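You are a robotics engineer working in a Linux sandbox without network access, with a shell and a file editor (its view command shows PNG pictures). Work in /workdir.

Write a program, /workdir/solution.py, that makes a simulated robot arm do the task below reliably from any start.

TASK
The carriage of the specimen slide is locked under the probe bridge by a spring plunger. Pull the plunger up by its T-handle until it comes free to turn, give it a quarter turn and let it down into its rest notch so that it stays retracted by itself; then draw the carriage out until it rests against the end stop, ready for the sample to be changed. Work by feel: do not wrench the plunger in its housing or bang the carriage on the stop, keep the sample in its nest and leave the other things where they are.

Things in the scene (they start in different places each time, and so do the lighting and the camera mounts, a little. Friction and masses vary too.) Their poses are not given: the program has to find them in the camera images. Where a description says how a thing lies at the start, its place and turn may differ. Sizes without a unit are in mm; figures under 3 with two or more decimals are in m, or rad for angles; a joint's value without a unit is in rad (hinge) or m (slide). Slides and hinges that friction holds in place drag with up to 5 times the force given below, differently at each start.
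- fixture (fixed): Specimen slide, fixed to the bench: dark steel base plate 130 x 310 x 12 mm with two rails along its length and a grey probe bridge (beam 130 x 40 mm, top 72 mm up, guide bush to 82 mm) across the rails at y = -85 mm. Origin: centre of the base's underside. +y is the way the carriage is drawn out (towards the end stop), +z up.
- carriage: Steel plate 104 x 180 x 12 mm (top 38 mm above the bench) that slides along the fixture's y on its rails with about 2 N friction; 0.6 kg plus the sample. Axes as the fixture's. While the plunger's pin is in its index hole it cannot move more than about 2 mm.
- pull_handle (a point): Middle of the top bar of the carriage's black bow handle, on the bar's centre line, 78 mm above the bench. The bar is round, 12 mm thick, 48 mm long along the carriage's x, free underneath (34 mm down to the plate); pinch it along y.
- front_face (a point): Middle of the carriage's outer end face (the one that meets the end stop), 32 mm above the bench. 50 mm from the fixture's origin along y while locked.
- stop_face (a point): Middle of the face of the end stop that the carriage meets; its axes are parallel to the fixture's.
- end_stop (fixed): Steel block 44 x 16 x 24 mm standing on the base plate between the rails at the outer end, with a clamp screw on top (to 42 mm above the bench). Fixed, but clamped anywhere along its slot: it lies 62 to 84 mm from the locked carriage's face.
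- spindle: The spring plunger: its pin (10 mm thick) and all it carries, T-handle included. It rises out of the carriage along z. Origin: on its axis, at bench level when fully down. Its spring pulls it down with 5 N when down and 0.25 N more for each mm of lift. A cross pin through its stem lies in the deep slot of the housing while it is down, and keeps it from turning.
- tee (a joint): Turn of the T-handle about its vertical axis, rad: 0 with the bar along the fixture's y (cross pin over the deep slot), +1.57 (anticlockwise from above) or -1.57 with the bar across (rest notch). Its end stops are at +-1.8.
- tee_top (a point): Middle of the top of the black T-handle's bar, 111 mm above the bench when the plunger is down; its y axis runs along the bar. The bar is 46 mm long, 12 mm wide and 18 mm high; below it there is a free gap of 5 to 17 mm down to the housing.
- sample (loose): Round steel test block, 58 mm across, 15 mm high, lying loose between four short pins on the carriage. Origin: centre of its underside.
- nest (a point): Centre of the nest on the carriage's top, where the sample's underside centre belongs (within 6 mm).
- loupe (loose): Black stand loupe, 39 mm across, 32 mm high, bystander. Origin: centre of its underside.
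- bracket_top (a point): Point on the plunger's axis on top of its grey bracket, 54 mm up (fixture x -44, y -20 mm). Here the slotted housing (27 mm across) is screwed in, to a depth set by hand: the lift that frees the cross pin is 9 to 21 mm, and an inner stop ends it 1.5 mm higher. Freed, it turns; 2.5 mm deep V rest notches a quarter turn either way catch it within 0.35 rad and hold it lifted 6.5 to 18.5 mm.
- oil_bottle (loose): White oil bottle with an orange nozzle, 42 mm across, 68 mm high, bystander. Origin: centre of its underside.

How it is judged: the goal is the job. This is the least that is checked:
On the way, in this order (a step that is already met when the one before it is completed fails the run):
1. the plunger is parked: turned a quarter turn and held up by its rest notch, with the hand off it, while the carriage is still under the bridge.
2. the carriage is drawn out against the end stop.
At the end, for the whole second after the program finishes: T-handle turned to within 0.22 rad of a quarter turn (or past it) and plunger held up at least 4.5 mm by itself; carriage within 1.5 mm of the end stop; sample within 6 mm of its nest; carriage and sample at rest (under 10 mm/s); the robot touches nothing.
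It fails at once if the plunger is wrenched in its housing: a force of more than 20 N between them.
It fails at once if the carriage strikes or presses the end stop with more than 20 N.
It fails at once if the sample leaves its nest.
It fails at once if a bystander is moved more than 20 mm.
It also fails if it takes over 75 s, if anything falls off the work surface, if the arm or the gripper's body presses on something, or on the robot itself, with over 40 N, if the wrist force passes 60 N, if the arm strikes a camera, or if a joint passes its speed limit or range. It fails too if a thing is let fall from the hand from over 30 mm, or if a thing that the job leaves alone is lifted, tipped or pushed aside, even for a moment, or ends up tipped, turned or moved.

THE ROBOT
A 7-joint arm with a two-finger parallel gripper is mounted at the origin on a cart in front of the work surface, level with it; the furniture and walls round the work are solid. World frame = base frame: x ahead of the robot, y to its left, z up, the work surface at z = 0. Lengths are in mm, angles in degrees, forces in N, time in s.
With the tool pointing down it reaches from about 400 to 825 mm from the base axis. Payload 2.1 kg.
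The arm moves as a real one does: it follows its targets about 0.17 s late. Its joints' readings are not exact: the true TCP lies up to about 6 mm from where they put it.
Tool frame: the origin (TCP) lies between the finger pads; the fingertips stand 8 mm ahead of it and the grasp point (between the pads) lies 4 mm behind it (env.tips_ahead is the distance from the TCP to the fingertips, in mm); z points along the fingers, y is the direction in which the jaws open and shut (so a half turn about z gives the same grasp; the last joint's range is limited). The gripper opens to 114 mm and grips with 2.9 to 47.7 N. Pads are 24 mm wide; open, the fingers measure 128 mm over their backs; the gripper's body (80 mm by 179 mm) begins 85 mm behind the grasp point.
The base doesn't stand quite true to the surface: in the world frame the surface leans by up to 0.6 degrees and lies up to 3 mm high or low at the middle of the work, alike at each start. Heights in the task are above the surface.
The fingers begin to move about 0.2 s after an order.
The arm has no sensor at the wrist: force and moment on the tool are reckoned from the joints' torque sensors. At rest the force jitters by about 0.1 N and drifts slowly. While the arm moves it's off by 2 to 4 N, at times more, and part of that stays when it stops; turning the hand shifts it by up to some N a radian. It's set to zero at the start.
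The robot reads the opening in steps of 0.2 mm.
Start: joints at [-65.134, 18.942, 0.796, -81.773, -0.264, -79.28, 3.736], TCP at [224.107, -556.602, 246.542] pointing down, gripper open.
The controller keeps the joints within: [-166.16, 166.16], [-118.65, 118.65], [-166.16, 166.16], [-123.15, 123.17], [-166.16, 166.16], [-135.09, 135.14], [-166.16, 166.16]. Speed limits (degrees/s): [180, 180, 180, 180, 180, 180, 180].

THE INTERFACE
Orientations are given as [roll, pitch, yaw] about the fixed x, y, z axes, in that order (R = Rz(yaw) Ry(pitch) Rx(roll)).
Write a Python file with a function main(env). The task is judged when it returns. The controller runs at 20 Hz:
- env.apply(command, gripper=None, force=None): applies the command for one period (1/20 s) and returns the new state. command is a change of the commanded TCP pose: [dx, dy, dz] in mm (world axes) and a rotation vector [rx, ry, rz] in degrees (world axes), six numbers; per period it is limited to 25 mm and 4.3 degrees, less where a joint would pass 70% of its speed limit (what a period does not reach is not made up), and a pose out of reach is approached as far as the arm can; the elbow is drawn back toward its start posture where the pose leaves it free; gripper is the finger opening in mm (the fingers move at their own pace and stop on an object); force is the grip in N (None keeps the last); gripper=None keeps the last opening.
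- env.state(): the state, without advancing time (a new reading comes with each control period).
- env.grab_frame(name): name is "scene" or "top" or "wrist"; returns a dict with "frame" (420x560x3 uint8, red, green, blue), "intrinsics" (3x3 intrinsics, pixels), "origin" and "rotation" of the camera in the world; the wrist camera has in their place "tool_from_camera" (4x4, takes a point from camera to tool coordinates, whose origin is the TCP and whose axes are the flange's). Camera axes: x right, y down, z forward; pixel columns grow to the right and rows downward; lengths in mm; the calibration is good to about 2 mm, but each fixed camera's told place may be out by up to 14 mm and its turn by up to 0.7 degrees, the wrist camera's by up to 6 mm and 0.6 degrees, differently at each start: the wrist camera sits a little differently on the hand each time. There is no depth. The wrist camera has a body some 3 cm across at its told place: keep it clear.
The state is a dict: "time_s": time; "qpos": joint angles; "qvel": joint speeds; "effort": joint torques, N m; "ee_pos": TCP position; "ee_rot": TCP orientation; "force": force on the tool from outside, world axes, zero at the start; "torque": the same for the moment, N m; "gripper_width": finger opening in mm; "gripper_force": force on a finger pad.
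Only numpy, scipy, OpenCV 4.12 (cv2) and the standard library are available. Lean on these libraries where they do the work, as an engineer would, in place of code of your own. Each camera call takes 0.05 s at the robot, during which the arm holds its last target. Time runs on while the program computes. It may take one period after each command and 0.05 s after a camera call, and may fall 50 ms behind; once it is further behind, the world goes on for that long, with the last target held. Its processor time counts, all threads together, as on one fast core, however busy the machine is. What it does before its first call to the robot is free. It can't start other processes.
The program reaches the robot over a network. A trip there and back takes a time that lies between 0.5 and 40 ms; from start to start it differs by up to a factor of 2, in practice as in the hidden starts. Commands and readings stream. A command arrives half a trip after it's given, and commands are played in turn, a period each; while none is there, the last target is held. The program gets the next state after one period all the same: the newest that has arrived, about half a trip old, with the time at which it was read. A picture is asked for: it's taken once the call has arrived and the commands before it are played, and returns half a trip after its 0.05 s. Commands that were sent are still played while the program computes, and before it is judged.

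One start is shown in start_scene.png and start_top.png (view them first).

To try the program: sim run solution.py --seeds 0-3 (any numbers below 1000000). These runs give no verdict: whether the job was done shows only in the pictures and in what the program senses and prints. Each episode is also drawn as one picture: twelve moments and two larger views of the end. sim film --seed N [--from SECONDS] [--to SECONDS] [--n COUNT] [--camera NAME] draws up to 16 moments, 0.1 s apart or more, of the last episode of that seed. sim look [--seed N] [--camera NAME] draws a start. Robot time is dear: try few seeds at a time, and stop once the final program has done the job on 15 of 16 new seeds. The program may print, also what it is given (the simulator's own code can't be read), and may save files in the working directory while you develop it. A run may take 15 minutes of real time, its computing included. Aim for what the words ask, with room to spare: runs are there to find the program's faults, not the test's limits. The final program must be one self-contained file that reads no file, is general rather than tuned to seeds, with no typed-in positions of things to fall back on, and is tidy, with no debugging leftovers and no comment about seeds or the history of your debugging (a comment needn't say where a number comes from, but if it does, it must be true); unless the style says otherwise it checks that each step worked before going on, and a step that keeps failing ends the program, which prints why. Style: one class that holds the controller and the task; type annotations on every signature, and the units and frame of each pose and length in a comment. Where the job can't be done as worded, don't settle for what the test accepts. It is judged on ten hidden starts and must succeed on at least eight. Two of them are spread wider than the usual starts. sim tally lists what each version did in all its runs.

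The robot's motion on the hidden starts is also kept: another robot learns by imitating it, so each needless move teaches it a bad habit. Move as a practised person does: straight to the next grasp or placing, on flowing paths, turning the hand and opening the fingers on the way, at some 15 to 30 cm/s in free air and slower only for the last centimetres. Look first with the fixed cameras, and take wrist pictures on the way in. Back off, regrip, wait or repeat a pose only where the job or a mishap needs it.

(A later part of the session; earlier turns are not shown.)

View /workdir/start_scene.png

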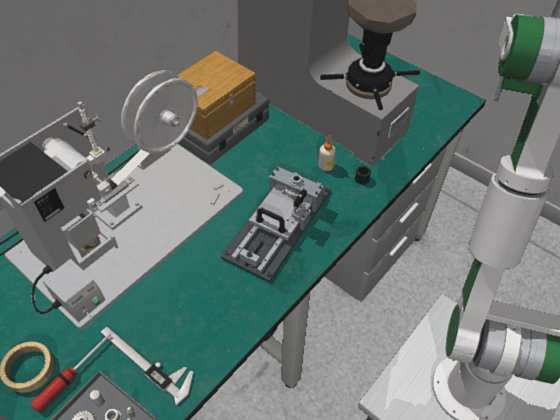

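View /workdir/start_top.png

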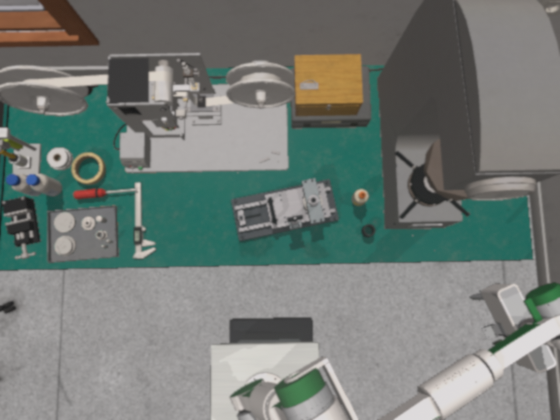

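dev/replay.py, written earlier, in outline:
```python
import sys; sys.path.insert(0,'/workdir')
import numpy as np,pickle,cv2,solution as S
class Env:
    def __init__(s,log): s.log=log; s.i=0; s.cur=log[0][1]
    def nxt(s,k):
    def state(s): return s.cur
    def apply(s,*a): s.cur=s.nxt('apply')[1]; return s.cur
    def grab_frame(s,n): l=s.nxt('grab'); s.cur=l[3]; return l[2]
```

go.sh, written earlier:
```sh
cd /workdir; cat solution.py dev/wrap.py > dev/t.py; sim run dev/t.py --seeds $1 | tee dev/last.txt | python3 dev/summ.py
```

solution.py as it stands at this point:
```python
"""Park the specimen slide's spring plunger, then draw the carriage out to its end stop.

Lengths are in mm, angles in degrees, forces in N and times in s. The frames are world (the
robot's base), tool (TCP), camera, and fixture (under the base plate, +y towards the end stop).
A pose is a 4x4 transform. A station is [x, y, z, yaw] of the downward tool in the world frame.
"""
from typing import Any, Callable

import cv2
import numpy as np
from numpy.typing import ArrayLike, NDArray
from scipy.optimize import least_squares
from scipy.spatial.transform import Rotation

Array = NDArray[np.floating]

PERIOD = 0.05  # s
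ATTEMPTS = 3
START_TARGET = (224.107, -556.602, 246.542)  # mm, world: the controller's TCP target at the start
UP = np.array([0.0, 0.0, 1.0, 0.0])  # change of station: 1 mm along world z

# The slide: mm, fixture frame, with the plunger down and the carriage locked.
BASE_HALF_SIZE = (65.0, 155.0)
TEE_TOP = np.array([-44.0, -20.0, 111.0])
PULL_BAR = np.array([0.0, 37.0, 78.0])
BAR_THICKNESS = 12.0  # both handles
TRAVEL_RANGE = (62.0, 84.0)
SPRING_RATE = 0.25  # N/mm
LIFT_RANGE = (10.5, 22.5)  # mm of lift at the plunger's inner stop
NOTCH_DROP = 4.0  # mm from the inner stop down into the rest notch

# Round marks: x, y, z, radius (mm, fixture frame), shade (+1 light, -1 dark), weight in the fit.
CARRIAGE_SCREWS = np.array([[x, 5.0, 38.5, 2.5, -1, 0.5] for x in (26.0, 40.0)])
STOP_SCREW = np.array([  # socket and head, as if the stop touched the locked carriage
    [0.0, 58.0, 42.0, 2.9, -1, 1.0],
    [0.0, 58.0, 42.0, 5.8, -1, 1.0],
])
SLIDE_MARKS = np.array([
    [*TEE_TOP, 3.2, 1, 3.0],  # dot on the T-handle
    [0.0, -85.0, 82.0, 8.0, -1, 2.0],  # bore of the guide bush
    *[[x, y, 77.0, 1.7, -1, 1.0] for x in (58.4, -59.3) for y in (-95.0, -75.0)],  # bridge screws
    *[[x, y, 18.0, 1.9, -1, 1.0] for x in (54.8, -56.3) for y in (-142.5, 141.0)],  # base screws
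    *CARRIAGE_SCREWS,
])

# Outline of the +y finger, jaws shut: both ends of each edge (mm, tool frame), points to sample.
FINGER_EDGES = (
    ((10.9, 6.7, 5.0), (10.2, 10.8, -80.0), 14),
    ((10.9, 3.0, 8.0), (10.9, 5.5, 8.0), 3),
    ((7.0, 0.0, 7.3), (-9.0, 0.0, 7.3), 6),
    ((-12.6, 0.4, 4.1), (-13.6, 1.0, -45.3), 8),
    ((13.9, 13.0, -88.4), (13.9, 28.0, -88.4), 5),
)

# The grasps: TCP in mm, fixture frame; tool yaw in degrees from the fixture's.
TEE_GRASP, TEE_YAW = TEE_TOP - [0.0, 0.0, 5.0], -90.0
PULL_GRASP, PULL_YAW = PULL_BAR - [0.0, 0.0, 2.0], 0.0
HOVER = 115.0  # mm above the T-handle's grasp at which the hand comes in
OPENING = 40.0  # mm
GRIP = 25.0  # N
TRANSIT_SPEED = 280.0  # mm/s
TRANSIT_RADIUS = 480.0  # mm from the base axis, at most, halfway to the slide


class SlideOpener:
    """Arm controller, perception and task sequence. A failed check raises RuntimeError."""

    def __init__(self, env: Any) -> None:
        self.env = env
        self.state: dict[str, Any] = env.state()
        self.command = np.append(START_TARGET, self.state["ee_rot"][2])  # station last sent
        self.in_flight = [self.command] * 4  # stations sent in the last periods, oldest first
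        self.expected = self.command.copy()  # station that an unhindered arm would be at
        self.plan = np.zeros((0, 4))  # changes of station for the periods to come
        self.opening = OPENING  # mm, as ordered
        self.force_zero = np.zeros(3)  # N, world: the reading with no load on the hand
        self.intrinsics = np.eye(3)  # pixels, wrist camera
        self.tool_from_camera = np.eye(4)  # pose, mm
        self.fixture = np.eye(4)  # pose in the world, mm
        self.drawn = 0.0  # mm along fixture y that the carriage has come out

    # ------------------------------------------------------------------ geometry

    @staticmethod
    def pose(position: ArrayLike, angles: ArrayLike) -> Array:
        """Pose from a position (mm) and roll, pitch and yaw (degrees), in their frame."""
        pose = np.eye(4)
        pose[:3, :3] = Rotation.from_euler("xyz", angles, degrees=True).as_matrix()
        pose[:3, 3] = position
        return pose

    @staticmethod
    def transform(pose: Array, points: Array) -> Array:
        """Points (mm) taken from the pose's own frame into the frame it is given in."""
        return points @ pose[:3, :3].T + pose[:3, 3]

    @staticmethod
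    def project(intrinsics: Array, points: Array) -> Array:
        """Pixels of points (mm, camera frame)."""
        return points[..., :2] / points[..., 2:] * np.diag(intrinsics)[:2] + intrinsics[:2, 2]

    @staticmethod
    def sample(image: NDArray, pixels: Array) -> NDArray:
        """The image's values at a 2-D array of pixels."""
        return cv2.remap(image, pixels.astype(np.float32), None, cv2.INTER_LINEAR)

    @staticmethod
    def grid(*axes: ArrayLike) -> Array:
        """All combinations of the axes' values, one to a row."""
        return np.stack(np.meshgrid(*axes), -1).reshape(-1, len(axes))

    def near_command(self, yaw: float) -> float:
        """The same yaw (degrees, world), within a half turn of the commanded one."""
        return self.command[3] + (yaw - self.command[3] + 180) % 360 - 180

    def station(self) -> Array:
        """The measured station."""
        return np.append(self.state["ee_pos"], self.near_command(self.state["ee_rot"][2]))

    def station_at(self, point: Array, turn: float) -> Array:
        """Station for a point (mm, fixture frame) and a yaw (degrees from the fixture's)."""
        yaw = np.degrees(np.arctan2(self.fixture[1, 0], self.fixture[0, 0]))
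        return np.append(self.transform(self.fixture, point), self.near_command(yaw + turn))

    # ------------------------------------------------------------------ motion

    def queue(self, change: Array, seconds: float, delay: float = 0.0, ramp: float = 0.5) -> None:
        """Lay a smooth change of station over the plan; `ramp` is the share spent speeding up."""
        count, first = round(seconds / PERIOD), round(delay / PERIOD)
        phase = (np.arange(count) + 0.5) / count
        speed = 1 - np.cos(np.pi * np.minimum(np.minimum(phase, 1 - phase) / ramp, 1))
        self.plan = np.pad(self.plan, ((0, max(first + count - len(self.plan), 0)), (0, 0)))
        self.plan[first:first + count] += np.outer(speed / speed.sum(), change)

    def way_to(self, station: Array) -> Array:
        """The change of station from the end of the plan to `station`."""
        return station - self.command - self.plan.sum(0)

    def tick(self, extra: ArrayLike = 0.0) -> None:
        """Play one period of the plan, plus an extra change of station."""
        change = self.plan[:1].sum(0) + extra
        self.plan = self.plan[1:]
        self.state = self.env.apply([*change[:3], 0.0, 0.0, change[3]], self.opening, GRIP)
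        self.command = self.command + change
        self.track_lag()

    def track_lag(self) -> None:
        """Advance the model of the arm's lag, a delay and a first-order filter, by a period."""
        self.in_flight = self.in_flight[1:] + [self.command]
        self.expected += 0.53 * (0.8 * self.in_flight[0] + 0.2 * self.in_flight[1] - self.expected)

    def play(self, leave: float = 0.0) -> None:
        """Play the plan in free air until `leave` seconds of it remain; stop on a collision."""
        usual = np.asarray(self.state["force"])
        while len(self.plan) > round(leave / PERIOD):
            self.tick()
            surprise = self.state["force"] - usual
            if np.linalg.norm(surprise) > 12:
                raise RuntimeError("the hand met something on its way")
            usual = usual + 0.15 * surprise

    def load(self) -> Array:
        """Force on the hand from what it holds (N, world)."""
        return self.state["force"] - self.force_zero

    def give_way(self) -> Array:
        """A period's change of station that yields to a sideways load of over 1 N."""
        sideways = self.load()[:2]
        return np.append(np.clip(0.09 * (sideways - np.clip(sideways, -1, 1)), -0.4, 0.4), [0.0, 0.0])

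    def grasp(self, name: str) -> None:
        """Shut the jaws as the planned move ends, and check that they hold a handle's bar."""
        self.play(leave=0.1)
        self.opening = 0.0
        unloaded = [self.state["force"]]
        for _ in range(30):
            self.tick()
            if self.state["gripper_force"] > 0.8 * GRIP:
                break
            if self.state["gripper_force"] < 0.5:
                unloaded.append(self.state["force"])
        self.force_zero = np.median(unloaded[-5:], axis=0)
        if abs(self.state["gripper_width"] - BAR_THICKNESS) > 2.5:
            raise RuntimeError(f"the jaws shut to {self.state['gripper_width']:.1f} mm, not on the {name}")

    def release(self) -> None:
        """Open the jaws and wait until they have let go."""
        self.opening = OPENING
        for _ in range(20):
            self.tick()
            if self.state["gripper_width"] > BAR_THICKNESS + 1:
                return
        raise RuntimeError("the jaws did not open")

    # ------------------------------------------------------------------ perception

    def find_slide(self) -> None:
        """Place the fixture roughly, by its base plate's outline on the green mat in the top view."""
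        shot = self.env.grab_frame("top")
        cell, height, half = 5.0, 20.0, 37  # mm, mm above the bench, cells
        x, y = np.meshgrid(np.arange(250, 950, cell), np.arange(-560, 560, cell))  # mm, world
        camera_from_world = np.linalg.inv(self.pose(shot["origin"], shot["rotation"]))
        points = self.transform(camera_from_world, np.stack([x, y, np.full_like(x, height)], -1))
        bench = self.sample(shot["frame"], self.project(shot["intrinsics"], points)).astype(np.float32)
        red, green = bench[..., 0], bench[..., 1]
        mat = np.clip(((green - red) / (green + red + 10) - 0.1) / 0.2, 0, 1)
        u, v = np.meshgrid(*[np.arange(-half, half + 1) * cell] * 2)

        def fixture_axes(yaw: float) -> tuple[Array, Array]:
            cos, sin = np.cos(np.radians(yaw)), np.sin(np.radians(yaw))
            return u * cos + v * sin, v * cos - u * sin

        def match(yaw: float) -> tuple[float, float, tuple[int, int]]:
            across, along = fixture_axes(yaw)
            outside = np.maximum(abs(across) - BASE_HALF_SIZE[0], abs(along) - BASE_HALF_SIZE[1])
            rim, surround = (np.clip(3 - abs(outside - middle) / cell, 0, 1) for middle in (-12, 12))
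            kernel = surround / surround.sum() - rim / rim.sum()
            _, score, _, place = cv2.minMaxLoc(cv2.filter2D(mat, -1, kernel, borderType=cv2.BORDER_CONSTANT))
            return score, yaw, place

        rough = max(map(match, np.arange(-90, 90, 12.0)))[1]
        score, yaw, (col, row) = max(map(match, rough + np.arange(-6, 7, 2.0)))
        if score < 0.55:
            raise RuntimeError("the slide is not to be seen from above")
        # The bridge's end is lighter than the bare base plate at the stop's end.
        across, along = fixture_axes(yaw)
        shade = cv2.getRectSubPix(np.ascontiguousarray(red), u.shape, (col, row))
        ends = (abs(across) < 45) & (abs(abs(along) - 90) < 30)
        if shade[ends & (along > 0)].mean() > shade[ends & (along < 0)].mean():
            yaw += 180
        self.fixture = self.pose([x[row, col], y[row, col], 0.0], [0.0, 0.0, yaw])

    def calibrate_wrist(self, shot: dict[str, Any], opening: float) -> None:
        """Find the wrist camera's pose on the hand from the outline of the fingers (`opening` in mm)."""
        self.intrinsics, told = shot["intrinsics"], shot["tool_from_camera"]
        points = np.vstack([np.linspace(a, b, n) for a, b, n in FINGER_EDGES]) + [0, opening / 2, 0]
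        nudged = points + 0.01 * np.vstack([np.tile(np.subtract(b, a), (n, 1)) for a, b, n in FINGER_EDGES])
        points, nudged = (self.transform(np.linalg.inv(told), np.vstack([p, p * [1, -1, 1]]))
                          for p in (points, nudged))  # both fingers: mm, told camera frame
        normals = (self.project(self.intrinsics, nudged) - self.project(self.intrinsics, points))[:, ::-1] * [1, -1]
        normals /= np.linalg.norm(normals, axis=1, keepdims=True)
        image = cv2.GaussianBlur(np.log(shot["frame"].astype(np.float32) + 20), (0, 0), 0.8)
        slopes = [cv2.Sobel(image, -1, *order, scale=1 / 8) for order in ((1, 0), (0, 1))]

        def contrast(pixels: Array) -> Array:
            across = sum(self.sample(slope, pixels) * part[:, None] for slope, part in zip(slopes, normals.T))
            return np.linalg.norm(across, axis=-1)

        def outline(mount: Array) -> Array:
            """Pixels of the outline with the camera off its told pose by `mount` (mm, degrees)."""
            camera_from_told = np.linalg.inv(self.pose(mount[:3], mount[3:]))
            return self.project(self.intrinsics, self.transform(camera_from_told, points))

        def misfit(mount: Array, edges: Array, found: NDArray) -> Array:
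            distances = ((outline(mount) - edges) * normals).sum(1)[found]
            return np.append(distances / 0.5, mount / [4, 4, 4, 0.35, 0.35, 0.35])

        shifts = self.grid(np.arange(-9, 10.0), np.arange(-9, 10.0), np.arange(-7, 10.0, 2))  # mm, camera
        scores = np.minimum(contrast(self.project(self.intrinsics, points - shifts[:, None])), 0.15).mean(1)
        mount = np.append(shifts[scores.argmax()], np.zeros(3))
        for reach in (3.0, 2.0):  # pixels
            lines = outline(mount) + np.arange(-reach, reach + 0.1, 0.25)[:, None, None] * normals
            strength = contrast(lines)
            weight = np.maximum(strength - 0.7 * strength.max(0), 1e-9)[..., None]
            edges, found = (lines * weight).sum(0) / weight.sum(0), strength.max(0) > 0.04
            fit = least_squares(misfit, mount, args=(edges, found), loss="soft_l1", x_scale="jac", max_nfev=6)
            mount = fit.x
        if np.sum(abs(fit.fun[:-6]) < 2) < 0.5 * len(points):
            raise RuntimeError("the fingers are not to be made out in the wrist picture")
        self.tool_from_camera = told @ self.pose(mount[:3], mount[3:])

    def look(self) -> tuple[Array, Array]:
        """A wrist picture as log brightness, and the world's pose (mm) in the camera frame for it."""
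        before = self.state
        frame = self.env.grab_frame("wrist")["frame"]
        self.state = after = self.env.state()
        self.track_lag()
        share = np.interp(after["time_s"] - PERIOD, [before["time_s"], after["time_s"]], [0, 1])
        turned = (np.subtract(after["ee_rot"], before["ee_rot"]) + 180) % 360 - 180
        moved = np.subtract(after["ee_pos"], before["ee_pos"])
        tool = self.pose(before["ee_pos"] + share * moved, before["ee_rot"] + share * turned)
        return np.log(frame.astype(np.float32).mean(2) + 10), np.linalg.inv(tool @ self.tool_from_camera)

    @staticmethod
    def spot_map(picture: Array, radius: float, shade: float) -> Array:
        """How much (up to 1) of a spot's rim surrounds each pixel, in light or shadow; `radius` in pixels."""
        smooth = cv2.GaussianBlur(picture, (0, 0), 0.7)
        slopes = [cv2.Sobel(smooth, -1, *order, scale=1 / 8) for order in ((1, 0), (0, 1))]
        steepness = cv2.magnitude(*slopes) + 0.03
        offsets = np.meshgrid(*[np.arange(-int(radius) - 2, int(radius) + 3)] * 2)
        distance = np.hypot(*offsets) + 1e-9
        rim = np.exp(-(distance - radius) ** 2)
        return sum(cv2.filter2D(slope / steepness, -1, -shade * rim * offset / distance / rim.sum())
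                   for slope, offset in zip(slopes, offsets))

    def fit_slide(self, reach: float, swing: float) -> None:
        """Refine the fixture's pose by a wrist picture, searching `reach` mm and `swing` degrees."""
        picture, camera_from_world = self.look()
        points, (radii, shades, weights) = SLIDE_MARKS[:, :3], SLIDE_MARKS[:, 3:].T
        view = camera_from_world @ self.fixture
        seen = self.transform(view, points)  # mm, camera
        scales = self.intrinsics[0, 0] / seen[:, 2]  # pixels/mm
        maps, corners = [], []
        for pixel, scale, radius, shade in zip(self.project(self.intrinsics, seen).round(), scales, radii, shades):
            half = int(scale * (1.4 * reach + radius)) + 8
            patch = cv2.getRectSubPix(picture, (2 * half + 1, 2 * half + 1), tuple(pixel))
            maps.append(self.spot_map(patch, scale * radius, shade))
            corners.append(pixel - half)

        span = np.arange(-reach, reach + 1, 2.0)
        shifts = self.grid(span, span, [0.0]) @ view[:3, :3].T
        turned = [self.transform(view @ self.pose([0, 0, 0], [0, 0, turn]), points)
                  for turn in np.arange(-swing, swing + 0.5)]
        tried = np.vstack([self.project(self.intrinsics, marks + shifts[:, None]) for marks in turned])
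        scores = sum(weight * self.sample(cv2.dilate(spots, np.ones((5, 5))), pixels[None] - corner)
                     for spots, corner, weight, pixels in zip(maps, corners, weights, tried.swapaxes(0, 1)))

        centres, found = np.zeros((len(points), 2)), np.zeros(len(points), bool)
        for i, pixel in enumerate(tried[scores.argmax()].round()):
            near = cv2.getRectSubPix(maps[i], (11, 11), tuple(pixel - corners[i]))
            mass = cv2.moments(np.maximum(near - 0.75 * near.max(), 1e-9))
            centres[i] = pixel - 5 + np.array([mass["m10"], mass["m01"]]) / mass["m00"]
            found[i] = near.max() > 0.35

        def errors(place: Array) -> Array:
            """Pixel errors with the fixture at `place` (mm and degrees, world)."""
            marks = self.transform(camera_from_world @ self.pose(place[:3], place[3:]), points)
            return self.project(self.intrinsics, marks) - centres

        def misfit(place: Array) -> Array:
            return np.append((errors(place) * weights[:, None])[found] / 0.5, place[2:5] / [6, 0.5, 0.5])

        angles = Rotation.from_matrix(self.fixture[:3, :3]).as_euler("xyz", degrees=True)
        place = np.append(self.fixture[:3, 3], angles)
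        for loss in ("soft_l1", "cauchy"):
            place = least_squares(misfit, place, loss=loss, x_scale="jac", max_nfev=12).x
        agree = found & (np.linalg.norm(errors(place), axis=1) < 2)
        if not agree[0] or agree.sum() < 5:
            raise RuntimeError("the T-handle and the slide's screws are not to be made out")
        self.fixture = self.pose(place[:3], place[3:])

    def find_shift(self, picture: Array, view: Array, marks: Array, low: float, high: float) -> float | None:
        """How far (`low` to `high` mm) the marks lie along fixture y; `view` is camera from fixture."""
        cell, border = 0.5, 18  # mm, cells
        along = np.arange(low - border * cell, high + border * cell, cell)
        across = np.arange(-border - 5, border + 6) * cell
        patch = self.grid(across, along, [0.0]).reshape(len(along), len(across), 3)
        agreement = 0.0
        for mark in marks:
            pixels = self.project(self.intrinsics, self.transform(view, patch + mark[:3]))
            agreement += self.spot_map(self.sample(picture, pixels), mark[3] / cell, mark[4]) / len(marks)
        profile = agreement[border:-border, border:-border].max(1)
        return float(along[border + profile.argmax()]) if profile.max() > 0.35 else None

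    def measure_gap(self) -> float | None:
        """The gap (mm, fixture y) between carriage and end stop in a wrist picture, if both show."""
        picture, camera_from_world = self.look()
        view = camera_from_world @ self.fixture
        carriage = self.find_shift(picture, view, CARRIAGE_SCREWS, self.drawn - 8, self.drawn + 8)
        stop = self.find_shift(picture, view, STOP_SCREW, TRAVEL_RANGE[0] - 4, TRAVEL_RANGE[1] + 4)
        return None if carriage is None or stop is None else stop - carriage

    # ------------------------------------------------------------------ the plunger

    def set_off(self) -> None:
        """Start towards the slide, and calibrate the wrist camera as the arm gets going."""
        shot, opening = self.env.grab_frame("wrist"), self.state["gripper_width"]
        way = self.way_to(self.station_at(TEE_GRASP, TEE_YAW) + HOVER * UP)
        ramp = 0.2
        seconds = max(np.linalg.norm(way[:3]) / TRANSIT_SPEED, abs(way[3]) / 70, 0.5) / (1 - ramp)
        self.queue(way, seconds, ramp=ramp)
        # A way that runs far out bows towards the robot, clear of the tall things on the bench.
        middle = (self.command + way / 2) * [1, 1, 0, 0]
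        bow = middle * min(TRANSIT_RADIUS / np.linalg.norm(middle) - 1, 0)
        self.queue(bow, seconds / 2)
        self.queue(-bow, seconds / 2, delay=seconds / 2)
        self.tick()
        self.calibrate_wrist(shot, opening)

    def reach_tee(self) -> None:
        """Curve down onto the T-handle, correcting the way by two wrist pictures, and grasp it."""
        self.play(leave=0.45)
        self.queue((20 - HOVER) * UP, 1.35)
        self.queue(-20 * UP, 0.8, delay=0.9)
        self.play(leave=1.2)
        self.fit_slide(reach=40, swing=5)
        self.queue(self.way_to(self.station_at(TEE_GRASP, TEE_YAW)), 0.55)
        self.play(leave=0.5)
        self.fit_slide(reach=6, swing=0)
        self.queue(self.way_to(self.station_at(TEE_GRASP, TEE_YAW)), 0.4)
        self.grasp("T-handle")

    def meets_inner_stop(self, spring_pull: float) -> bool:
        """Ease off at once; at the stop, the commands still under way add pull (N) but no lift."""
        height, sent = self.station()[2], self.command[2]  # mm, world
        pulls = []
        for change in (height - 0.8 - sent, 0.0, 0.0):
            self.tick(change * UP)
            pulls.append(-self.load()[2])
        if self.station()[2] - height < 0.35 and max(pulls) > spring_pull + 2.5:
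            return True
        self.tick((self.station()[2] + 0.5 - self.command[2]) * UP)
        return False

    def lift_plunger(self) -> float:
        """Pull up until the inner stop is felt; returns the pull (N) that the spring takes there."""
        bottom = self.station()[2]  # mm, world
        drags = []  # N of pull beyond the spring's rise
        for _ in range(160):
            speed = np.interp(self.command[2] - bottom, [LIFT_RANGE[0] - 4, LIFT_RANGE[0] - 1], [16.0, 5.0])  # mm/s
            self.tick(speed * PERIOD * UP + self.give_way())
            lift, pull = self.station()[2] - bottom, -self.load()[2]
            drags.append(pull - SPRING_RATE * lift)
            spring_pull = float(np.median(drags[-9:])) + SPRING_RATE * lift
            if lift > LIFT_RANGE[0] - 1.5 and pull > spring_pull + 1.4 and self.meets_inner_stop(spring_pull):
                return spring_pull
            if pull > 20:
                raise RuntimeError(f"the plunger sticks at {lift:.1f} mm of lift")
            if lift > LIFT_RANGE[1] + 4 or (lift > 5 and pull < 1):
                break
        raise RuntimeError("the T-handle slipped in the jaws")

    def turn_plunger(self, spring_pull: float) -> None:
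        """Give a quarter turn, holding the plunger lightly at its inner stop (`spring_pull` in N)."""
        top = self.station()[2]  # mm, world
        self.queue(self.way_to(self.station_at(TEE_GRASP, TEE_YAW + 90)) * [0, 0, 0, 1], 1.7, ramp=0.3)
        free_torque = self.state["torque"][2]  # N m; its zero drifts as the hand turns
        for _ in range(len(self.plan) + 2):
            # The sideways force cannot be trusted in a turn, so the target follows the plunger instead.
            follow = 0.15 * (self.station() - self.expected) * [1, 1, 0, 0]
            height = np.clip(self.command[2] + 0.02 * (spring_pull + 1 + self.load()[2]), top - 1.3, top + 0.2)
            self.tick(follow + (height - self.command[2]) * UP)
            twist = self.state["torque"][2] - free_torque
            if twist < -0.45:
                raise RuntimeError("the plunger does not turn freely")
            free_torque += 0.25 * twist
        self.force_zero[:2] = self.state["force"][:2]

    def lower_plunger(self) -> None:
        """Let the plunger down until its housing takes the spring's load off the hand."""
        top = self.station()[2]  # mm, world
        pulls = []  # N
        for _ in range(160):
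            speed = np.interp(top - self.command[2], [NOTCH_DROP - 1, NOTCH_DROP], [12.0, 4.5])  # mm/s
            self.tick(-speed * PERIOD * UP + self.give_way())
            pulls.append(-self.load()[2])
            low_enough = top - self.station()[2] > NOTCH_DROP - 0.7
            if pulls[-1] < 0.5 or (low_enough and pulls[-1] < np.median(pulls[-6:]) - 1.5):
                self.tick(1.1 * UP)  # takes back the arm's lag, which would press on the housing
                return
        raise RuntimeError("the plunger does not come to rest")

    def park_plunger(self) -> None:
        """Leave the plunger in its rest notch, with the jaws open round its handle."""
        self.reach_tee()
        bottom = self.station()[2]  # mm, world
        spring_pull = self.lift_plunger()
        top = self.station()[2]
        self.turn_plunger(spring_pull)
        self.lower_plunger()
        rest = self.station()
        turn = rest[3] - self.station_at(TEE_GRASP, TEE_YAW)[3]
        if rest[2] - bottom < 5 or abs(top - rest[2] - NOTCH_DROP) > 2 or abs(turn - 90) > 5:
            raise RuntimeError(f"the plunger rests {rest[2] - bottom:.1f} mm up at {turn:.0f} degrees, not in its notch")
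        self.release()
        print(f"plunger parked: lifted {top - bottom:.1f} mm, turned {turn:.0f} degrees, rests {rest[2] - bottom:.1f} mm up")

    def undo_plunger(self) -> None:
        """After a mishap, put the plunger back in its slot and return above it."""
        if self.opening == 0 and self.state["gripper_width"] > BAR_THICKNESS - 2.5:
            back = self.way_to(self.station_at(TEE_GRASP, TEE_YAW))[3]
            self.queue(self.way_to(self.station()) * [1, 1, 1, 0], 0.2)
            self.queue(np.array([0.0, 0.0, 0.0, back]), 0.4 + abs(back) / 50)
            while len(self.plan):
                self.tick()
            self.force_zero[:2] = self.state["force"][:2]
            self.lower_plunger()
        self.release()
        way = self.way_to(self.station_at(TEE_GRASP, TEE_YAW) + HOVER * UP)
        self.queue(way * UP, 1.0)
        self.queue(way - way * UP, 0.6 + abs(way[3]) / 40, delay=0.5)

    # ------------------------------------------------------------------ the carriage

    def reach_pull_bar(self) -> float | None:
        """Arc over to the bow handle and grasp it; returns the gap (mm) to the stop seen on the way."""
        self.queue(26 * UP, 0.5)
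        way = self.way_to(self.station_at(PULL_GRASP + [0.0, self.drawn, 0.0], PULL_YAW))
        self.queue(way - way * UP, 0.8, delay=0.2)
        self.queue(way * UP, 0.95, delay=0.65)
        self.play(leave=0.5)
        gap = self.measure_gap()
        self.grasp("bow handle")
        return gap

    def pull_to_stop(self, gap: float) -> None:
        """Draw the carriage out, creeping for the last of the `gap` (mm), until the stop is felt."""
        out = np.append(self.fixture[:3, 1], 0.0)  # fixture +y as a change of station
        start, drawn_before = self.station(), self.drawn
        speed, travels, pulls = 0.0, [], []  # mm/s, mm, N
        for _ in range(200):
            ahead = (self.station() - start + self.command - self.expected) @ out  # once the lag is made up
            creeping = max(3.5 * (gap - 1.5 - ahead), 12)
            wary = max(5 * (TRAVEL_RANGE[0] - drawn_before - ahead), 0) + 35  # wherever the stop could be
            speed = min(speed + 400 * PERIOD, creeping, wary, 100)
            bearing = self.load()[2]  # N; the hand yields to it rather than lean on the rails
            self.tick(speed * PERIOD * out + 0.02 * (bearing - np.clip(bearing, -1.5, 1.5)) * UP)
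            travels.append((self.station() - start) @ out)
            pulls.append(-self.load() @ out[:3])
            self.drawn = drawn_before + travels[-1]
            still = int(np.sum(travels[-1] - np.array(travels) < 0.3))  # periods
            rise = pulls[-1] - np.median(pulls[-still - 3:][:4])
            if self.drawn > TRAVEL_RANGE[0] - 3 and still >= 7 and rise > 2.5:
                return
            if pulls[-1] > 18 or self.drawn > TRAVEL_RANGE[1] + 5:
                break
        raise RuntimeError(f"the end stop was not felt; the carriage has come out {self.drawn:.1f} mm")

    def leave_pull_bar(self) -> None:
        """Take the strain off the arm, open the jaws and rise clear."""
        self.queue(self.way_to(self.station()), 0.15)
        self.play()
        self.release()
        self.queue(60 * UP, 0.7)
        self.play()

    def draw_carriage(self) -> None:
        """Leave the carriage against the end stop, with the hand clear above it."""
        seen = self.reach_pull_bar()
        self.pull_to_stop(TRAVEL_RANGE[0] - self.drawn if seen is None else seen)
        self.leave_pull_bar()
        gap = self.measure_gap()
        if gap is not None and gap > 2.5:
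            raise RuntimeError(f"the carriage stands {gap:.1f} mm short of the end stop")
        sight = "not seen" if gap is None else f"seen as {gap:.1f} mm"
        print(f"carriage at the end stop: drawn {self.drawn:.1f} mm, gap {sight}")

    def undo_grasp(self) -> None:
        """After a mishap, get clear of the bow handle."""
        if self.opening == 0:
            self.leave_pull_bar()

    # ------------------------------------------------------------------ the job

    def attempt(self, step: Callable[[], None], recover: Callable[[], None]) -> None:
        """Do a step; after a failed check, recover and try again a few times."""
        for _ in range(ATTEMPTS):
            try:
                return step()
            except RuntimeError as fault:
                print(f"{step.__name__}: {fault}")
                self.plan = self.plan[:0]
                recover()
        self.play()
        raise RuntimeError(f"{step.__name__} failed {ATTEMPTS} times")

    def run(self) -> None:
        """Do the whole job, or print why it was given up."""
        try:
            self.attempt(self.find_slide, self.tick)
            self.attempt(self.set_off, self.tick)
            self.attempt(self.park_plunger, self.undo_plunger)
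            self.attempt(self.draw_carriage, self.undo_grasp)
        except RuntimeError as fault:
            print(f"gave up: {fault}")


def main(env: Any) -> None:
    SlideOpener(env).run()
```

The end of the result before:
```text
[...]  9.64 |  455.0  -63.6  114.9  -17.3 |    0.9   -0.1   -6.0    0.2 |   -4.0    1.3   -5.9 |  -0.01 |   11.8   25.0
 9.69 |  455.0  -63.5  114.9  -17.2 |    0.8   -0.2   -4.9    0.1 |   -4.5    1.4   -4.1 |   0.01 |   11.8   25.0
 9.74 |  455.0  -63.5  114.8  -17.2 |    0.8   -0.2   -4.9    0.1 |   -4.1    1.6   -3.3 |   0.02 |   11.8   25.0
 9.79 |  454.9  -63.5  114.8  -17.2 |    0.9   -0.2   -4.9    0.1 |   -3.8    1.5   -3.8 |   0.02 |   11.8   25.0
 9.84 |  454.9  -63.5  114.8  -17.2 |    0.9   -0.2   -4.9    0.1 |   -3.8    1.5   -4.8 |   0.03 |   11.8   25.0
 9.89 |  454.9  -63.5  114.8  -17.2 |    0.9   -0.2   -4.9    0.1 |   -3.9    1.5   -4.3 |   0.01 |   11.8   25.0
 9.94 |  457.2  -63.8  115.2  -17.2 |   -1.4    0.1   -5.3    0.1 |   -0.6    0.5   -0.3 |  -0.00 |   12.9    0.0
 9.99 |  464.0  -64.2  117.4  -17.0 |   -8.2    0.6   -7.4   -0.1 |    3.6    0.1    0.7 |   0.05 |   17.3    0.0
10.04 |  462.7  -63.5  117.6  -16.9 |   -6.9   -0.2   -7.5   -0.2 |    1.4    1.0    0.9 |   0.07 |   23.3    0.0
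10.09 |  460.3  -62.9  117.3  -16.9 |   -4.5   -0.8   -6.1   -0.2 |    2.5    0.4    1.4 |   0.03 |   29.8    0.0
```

```bash
cd /workdir; python3 - <<'E'
s=open('solution.py').read()
def rep(a,b):
    global s
    assert s.count(a)==1,a
    s=s.replace(a,b)
a=s.index("    def reach_tee"); b=s.index("    # ------------------------------------------------------------------ the carriage")
s=s[:a]+'''    def reach_tee(self) -> None:
        """Curve down onto the T-handle, correcting the way by two wrist pictures, and grasp it."""
        self.play(leave=0.45)
        self.queue((20 - HOVER) * UP, 1.1)
        self.queue(-20 * UP, 0.7, delay=0.75)
        self.play(leave=1.0)
        self.fit_slide(reach=40, swing=5)
        self.queue(self.way_to(self.station_at(TEE_GRASP, TEE_YAW)), 0.5)
        self.play(leave=0.4)
        self.fit_slide(reach=6, swing=0)
        self.queue(self.way_to(self.station_at(TEE_GRASP, TEE_YAW)), 0.4)
        self.grasp("T-handle")
        self.slot_height = self.station()[2]

    def meets_inner_stop(self, spring_pull: float) -> bool:
        """Ease off at once; at the stop, the commands still under way add pull (N) but no lift."""
        height = self.station()[2]  # mm, world
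        pulls = []
        for change in (height - 0.5 - self.command[2], 0.0, 0.0):
            self.tick(change * UP)
            pulls.append(-self.load()[2])
        if self.station()[2] - height < 0.35 and max(pulls) > spring_pull + 2.5:
            return True
        self.tick((self.station()[2] + 0.5 - self.command[2]) * UP)
        return False

    def lift_plunger(self) -> float:
        """Pull up until the inner stop is felt; returns the pull (N) that the spring takes there."""
        drags = []  # N of pull beyond the spring's rise
        for _ in range(160):
            ordered = self.command[2] - self.slot_height  # mm of lift
            speed = np.interp(ordered, [LIFT_RANGE[0] - 4, LIFT_RANGE[0] - 1], [16.0, 5.0])  # mm/s
            self.tick(speed * PERIOD * UP + self.give_way())
            lift, pull = self.station()[2] - self.slot_height, -self.load()[2]
            drags.append(pull - SPRING_RATE * lift)
            spring_pull = float(np.median(drags[-9:])) + SPRING_RATE * lift
            if lift > LIFT_RANGE[0] - 1.5 and pull > spring_pull + 1.4 and self.meets_inner_stop(spring_pull):
                self.stop_height = self.station()[2]
                return spring_pull
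            if pull > 20:
                raise RuntimeError(f"the plunger sticks at {lift:.1f} mm of lift")
            if lift > LIFT_RANGE[1] + 4 or (lift > 5 and pull < 1):
                break
        raise RuntimeError("the T-handle slipped in the jaws")

    def turn_plunger(self, spring_pull: float) -> None:
        """Give a quarter turn, holding the plunger lightly at its inner stop (`spring_pull` in N)."""
        self.queue(self.way_to(self.station_at(TEE_GRASP, TEE_YAW + 90)) * TURN, 1.7, ramp=0.3)
        free_torque = self.state["torque"][2]  # N m; its zero drifts as the hand turns
        for _ in range(len(self.plan) + 2):
            # The sideways force cannot be trusted in a turn, so the target follows the plunger instead.
            follow = 0.15 * (self.station() - self.expected) * LEVEL
            slack, sag = spring_pull + 2 + self.load()[2], self.stop_height - self.station()[2]  # N, mm
            height = np.clip(self.command[2] + 0.025 * slack + 0.2 * sag, self.stop_height - 1, self.stop_height + 1)
            self.tick(follow + (height - self.command[2]) * UP)
            twist = self.state["torque"][2] - free_torque
            if twist < -0.45:
                raise RuntimeError("the plunger does not turn freely")
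            free_torque += 0.25 * twist
        self.force_zero[:2] = self.state["force"][:2]

    def lower_plunger(self, seat: float) -> None:
        """Let the plunger down until the housing takes its load, expected at `seat` (mm, world z of the TCP)."""
        pulls = []  # N
        for _ in range(160):
            speed = np.interp(self.command[2] - seat, [0.0, 1.0], [4.5, 12.0])  # mm/s
            self.tick(-speed * PERIOD * UP + self.give_way())
            pulls.append(-self.load()[2])
            relief = np.median(pulls[-6:]) - pulls[-1]
            if pulls[-1] < 0.5 or (self.station()[2] < seat + 0.7 and relief > 1.5):
                # Take back some of the arm's lag, which would go on to press on the housing.
                self.tick(np.clip(0.4 * relief - 0.2, 0.4, 1.5) * UP)
                return
        raise RuntimeError("the plunger does not come to rest")

    def free_plunger(self) -> None:
        """Grasp the T-handle, pull it up and turn it over the rest notch."""
        self.reach_tee()
        self.turn_plunger(self.lift_plunger())

    def undo_freeing(self) -> None:
        """After a mishap, put the plunger back in its slot and return above it."""
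        if self.opening == 0 and abs(self.state["gripper_width"] - BAR_THICKNESS) < BAR_TOLERANCE:
            back = self.way_to(self.station_at(TEE_GRASP, TEE_YAW)) * TURN
            self.tick(self.way_to(self.station()) * (1 - TURN))
            self.queue(back, 0.3 + abs(back[3]) / 40)
            while len(self.plan):
                self.tick()
            self.force_zero[:2] = self.state["force"][:2]
            self.lower_plunger(self.slot_height)
        self.release()
        way = self.way_to(self.station_at(TEE_GRASP, TEE_YAW) + HOVER * UP)
        self.queue(way * UP, 1.0)
        self.queue(way * (1 - UP), 0.6 + np.abs(way * (1 - UP)).max() / 80, delay=0.5)

    def park_plunger(self) -> None:
        """Let the turned plunger down into its rest notch, and open the jaws."""
        self.lower_plunger(self.stop_height - NOTCH_DROP)
        rest = self.station()
        held, drop = rest[2] - self.slot_height, self.stop_height - rest[2]  # mm
        turn = rest[3] - self.station_at(TEE_GRASP, TEE_YAW)[3]
        report = f"{held:.1f} mm up, {drop:.1f} mm below its inner stop, turned {turn:.0f} degrees"
        if held < 5 or abs(drop - NOTCH_DROP) > 1.5 or abs(turn - 90) > 5:
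            raise RuntimeError(f"the plunger missed its notch: {report}")
        self.release()
        print(f"plunger parked: {report}")

    def undo_parking(self) -> None:
        """After a mishap, raise the plunger to just under its inner stop again, square over the notch."""
        way = self.way_to(self.station_at(TEE_GRASP, TEE_YAW + 90)) * TURN
        self.queue(way + (self.stop_height - 0.8 - self.command[2]) * UP, 1.2)
        while len(self.plan):
            self.tick(self.give_way())

'''+s[b:]
rep("UP = np.array([0.0, 0.0, 1.0, 0.0])  # change of station: 1 mm along world z\n",
"""
# The parts of a station: world x and y (mm), world z (mm), yaw (degrees).
LEVEL = np.array([1.0, 1.0, 0.0, 0.0])
UP = np.array([0.0, 0.0, 1.0, 0.0])
TURN = np.array([0.0, 0.0, 0.0, 1.0])
""")
rep("BAR_THICKNESS = 12.0  # both handles\n","BAR_THICKNESS, BAR_TOLERANCE = 12.0, 2.5  # both handles\n")
rep("- BAR_THICKNESS) > 2.5","- BAR_THICKNESS) > BAR_TOLERANCE")
rep("* [1, 1, 0, 0]","* LEVEL")
rep("        self.drawn = 0.0 ","        self.slot_height = 0.0  # mm, world z of the TCP holding the plunger down in its slot\n        self.stop_height = 0.0  # mm, world z of the TCP holding it up at its inner stop\n        self.drawn = 0.0 ")
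rep("self.queue(26 * UP, 0.5)","self.queue(26 * UP, 0.45)")
rep("self.queue(way - way * UP, 0.8, delay=0.2)","self.queue(way * (1 - UP), 0.7, delay=0.2)")
rep("""self.queue(way * UP, 0.95, delay=0.65)
        self.play(leave=0.5)""","""self.queue(way * UP, 0.85, delay=0.55)
        self.play(leave=0.45)""")
rep("np.arange(-border - 5, border + 6)","np.arange(-border - 8, border + 9)")
rep("undo_grasp(self)","undo_drawing(self)")
rep("self.undo_grasp","self.undo_drawing")
rep("            self.attempt(self.park_plunger, self.undo_plunger)\n","            self.attempt(self.free_plunger, self.undo_freeing)\n            self.attempt(self.park_plunger, self.undo_parking)\n")
rep("""                print(f"{step.__name__}: {fault}")
""","""                reason = f"{step.__name__}: {fault}"
                print(reason)
""")
rep("""f"{step.__name__} failed {ATTEMPTS} times\"""","""f"{ATTEMPTS} attempts failed, the last at {reason}\"""")
open('solution.py','w').write(s)
E
bash dev/go.sh 11-16
```

```text
seed 11: ran (16.26 s)
  peaks : {'wrist_N': 13.53, 'joint_speed': 0.42}
    plunger parked: 12.8 mm up, 4.1 mm below its inner stop, turned 90 degrees
    carriage at the end stop: drawn 82.4 mm, gap seen as -0.9 mm
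    log_3237_13860.pkl
  T: t=4.1-9.5 w=11.8 slide=11.1 peak=14.3 turnpull=10.3..13.3 sag=0.26 latlift=2.8 latlow=6.1 push=1.9 jump=7.1 tw=0.09
  C: t=11.4-14.1 w=11.4 v_hit=12 slide=1.5 max=4.1 press=6.5 atrel=4.4 back=0.03 side=2.2 fz=4.4 after=0.3..10.8 grasps=2 q4=-115 q7=106 maxcpu=0.041
seed 12: ran (16.77 s)
  peaks : {'wrist_N': 13.81, 'joint_speed': 0.41}
    plunger parked: 13.3 mm up, 3.9 mm below its inner stop, turned 90 degrees
    carriage at the end stop: drawn 68.0 mm, gap seen as -0.5 mm
    log_3276_14150.pkl
  T: t=4.8-10.4 w=11.8 slide=10.7 peak=14.0 turnpull=10.1..12.1 sag=0.28 latlift=4.1 latlow=7.7 push=-4.1 jump=10.7 tw=0.32
  C: t=12.3-14.7 w=11.4 v_hit=12 slide=2.4 max=5.0 press=6.9 atrel=5.7 back=0.01 side=2.1 fz=5.1 after=0.6..10.5 grasps=2 q4=-110 q7=119 maxcpu=0.041
seed 13: ran (18.16 s)
  peaks : {'wrist_N': 15.25, 'joint_speed': 0.41}
    plunger parked: 16.4 mm up, 4.2 mm below its inner stop, turned 90 degrees
    carriage at the end stop: drawn 83.7 mm, gap seen as 0.3 mm
    log_3508_13979.pkl
  T: t=5.3-11.5 w=11.8 slide=12.3 peak=16.5 turnpull=11.7..13.3 sag=0.66 latlift=2.3 latlow=4.3 push=-1.6 jump=7.3 tw=0.31
  C: t=13.4-16.0 w=11.4 v_hit=11 slide=1.3 max=3.4 press=4.3 atrel=0.8 back=0.01 side=2.6 fz=7.5 after=-0.8..5.8 grasps=2 q4=-109 q7=127 maxcpu=0.036
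seed 14: ran (14.96 s)
  peaks : {'wrist_N': 14.04, 'joint_speed': 0.42}
    plunger parked: 7.4 mm up, 4.1 mm below its inner stop, turned 90 degrees
    carriage at the end stop: drawn 73.9 mm, gap seen as -0.4 mm
    log_3257_13869.pkl
  T: t=4.3-8.5 w=11.8 slide=11.3 peak=17.3 turnpull=10.4..14.5 sag=0.03 latlift=3.7 latlow=4.1 push=4.5 jump=4.7 tw=0.12
  C: t=10.4-12.9 w=11.4 v_hit=12 slide=2.0 max=4.5 press=7.5 atrel=3.3 back=0.04 side=1.2 fz=4.5 after=0.5..9.0 grasps=2 q4=-115 q7=82 maxcpu=0.042
seed 15: ran (15.78 s)
  peaks : {'wrist_N': 14.49, 'joint_speed': 0.41}
    plunger parked: 9.8 mm up, 4.1 mm below its inner stop, turned 90 degrees
    carriage at the end stop: drawn 68.3 mm, gap seen as -0.3 mm
    log_3350_13880.pkl
  T: t=4.2-9.4 w=11.8 slide=10.2 peak=15.3 turnpull=9.2..13.1 sag=0.32 latlift=3.2 latlow=5.7 push=1.6 jump=7.8 tw=0.22
  C: t=11.3-13.6 w=11.4 v_hit=12 slide=2.3 max=4.2 press=6.9 atrel=4.2 back=0.05 side=2.9 fz=3.6 after=0.1..10.4 grasps=2 q4=-106 q7=97 maxcpu=0.046
seed 16: ran (16.32 s)
  peaks : {'wrist_N': 14.37, 'joint_speed': 0.42}
    plunger parked: 15.0 mm up, 4.1 mm below its inner stop, turned 90 degrees
    carriage at the end stop: drawn 63.2 mm, gap seen as 0.3 mm
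    log_3189_14182.pkl
  T: t=4.4-10.3 w=11.8 slide=11.6 peak=16.1 turnpull=11.1..13.3 sag=0.27 latlift=1.9 latlow=5.2 push=1.1 jump=6.3 tw=0.21
  C: t=12.1-14.2 w=11.4 v_hit=13 slide=2.3 max=5.2 press=8.1 atrel=4.4 back=0.04 side=2.7 fz=6.2 after=-0.1..9.7 grasps=2 q4=-114 q7=104 maxcpu=0.041
6 run
```

```bash
cd /workdir/dev; cat > margins.py <<'E'
import sys,glob,types; sys.path.insert(0,'/workdir')
import replay,numpy as np,pickle
src=open('/workdir/solution.py').read()
src=src.replace("        if not agree[0] or","        DBG.append((int(agree.sum()),round(float(tops[0]),2),round(float(np.linalg.norm(errors(place)[0])),1))); ERR.append(np.where(agree[:,None],errors(place),np.nan))\n        if not agree[0] or").replace("            found[i] = ","            tops=[near.max()] if i==0 else tops\n            found[i] = ")
src=src.replace("        if np.sum(abs(fit.fun","        DBG.append(round(float(np.sum(abs(fit.fun[:-6]) < 2)/len(points)),2))\n        if np.sum(abs(fit.fun").replace("        return float(along[","        DBG.append(round(float(profile.max()),2))\n        return float(along[")
M=types.ModuleType('m'); M.DBG=[]; M.ERR=[]; exec(src,M.__dict__); replay.S=M
for fn in sys.argv[1:] or sorted(glob.glob('log_*')):
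    M.DBG.clear(); log=pickle.load(open(fn,'rb')); o,out=replay.gaps(fn)
    A=[l for l in log if l[0]=='apply']; g=lambda k:np.array([l[1][k] for l in A]); F,G,T,P=g('force'),g('gripper_force')>20,g('torque')[:,2],g('ee_pos'); C=np.array([l[2] for l in A])
    on=np.flatnonzero(G[1:]&~G[:-1])+1; off=np.flatnonzero(~G[1:]&G[:-1])+1; d=(P[off[-1]-1]-P[on[-1]])@o.fixture[:3,1]
    for (p,v),c in zip(out[2:4],(0,d)): r=o.find_shift(p,v,M.STOP_SCREW,58,88)-o.find_shift(p,v,M.CARRIAGE_SCREWS,c-8,c+8)-(d-c); M.DBG.append(f'{r:+.1f}')
    ts=on[0]+np.argmax(C[on[0]:,5]>1e-3); fr=T[ts-1]; tw=[]
    for x in T[ts:ts+36]: tw.append(x-fr); fr+=.25*tw[-1]
    tw=np.array(tw); u=F[0]; su=[]
    for f in F[:on[0]-8]: su.append(np.linalg.norm(f-u)); u=u+.15*(f-u)
    print(fn[4:-4],M.DBG,'d12',(out[0]-out[1]).round(1),f'tw {tw.min():.2f} {np.maximum(tw[1:],tw[:-1]).min():.2f} retr {(C[on[0]:ts,2]<-.3).sum()} surprise {max(su):.1f}')
print(np.nanmedian(M.ERR[1::2],0).T)
E
python3 margins.py
```

```text
3189_14182 [0.89, (11, 0.83, 0.1), (11, 0.86, 0.1), 0.61, 0.79, '+0.8', 0.72, 0.78, '+0.3'] d12 [-0.4 -1.2  1.1  0.1] tw -0.19 -0.17 retr 1 surprise 2.4
3237_13860 [0.9, (11, 0.91, 0.0), (10, 0.92, 0.1), 0.63, 0.82, '-1.9', 0.75, 0.82, '-0.9'] d12 [-0.2  0.4 -0.4 -0. ] tw -0.06 -0.03 retr 1 surprise 3.0
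3257_13869 [0.92, (11, 0.9, 0.0), (10, 0.88, 0.1), 0.65, 0.77, '-0.8', 0.68, 0.76, '-0.3'] d12 [-0.5 -1.4  0.7  0. ] tw -0.10 -0.09 retr 1 surprise 2.3
3259_14100 [0.85, (11, 0.93, 0.0), (10, 0.93, 0.0), 0.56, 0.83, '+1.9', 0.75, 0.83, '+0.4'] d12 [ 0.2 -0.9  2.4  0.1] tw -0.19 -0.15 retr 1 surprise 2.0
3272_14103 [0.88, (10, 0.91, 0.0), (10, 0.9, 0.2), 0.64, 0.84, '-1.4', 0.77, 0.84, '-0.4'] d12 [-0.5 -1.1  0.7  0.2] tw -0.24 -0.03 retr 1 surprise 1.8
3276_14150 [0.89, (11, 0.92, 0.0), (10, 0.93, 0.0), 0.68, 0.8, '-1.5', 0.8, 0.8, '-0.5'] d12 [-0.3 -0.7  0.7  0. ] tw -0.19 -0.18 retr 1 surprise 2.4
3299_14126 [0.88, (9, 0.85, 0.1), (10, 0.87, 0.1), 0.58, 0.78, '-0.9', 0.7, 0.78, '-0.4'] d12 [ 0.1 -0.7 -0.4  0.2] tw -0.22 -0.10 retr 1 surprise 2.1
3315_14169 [0.83, (11, 0.92, 0.1), (11, 0.92, 0.0), 0.63, 0.83, '+0.7', 0.74, 0.83, '+0.2'] d12 [ 0.  -1.3 -0.4  0. ] tw -0.26 -0.21 retr 1 surprise 1.8
3350_13880 [0.86, (10, 0.89, 0.1), (9, 0.9, 0.0), 0.64, 0.8, '-1.3', 0.72, 0.81, '-0.3'] d12 [ 1.1  0.4 -1.8 -0.1] tw -0.10 -0.06 retr 1 surprise 2.1
3398_14226 [0.86, (10, 0.89, 0.0), (10, 0.91, 0.0), 0.51, 0.81, '-1.3', 0.67, 0.82, '-0.3'] d12 [ 0.1 -0.5 -0.1  0. ] tw -0.11 -0.09 retr 1 surprise 2.4
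3405_14168 [0.86, (11, 0.91, 0.1), (10, 0.92, 0.6), 0.68, 0.71, '-1.5', 0.77, 0.67, '-1.0'] d12 [-0.9 -0.6  0.9  0.1] tw -0.15 -0.05 retr 1 surprise 2.2
3457_13835 [0.85, (11, 0.9, 0.1), (10, 0.92, 0.1), 0.61, 0.78, '-1.4', 0.78, 0.77, '-0.4'] d12 [ 0.3 -0.5 -1.4  0.1] tw -0.13 -0.07 retr 1 surprise 1.8
3464_13847 [0.89, (11, 0.9, 0.1), (10, 0.92, 0.1), 0.66, 0.74, '-1.3', 0.74, 0.73, '-0.3'] d12 [-0.2 -0.9  1.2  0.1] tw -0.09 -0.06 retr 1 surprise 2.0
3502_13778 [0.88, (11, 0.86, 0.0), (10, 0.89, 0.1), 0.65, 0.77, '-1.7', 0.73, 0.75, '-0.2'] d12 [-0.  -0.5 -0.7 -0. ] tw -0.07 -0.02 retr 1 surprise 2.0
3508_13979 [0.9, (11, 0.89, 0.1), (11, 0.89, 0.0), 0.59, 0.8, '+0.2', 0.74, 0.81, '+0.2'] d12 [ 0.3 -1.6  2.2 -0. ] tw -0.14 -0.02 retr 1 surprise 1.7
3541_14157 [0.86, (10, 0.9, 0.0), (8, 0.91, 0.0), 0.61, 0.57, '-1.6', 0.78, 0.61, '-0.6'] d12 [ 0.2 -0.9  0.1  0.1] tw -0.07 -0.06 retr 1 surprise 2.2
3565_13955 [0.9, (11, 0.89, 0.1), (10, 0.91, 0.1), 0.6, 0.75, '-1.5', 0.79, 0.81, '-0.5'] d12 [-0.  -0.4 -0.3  0. ] tw -0.07 -0.03 retr 1 surprise 2.3
[[ 0.06 -0.19  0.1   0.27 -0.32 -0.28  0.18  0.1  -0.07 -0.59  0.19  0.07]
 [ 0.03 -0.02 -0.24 -0.06 -0.12 -0.19 -0.    0.2   0.24  0.45 -0.47 -0.46]]
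```

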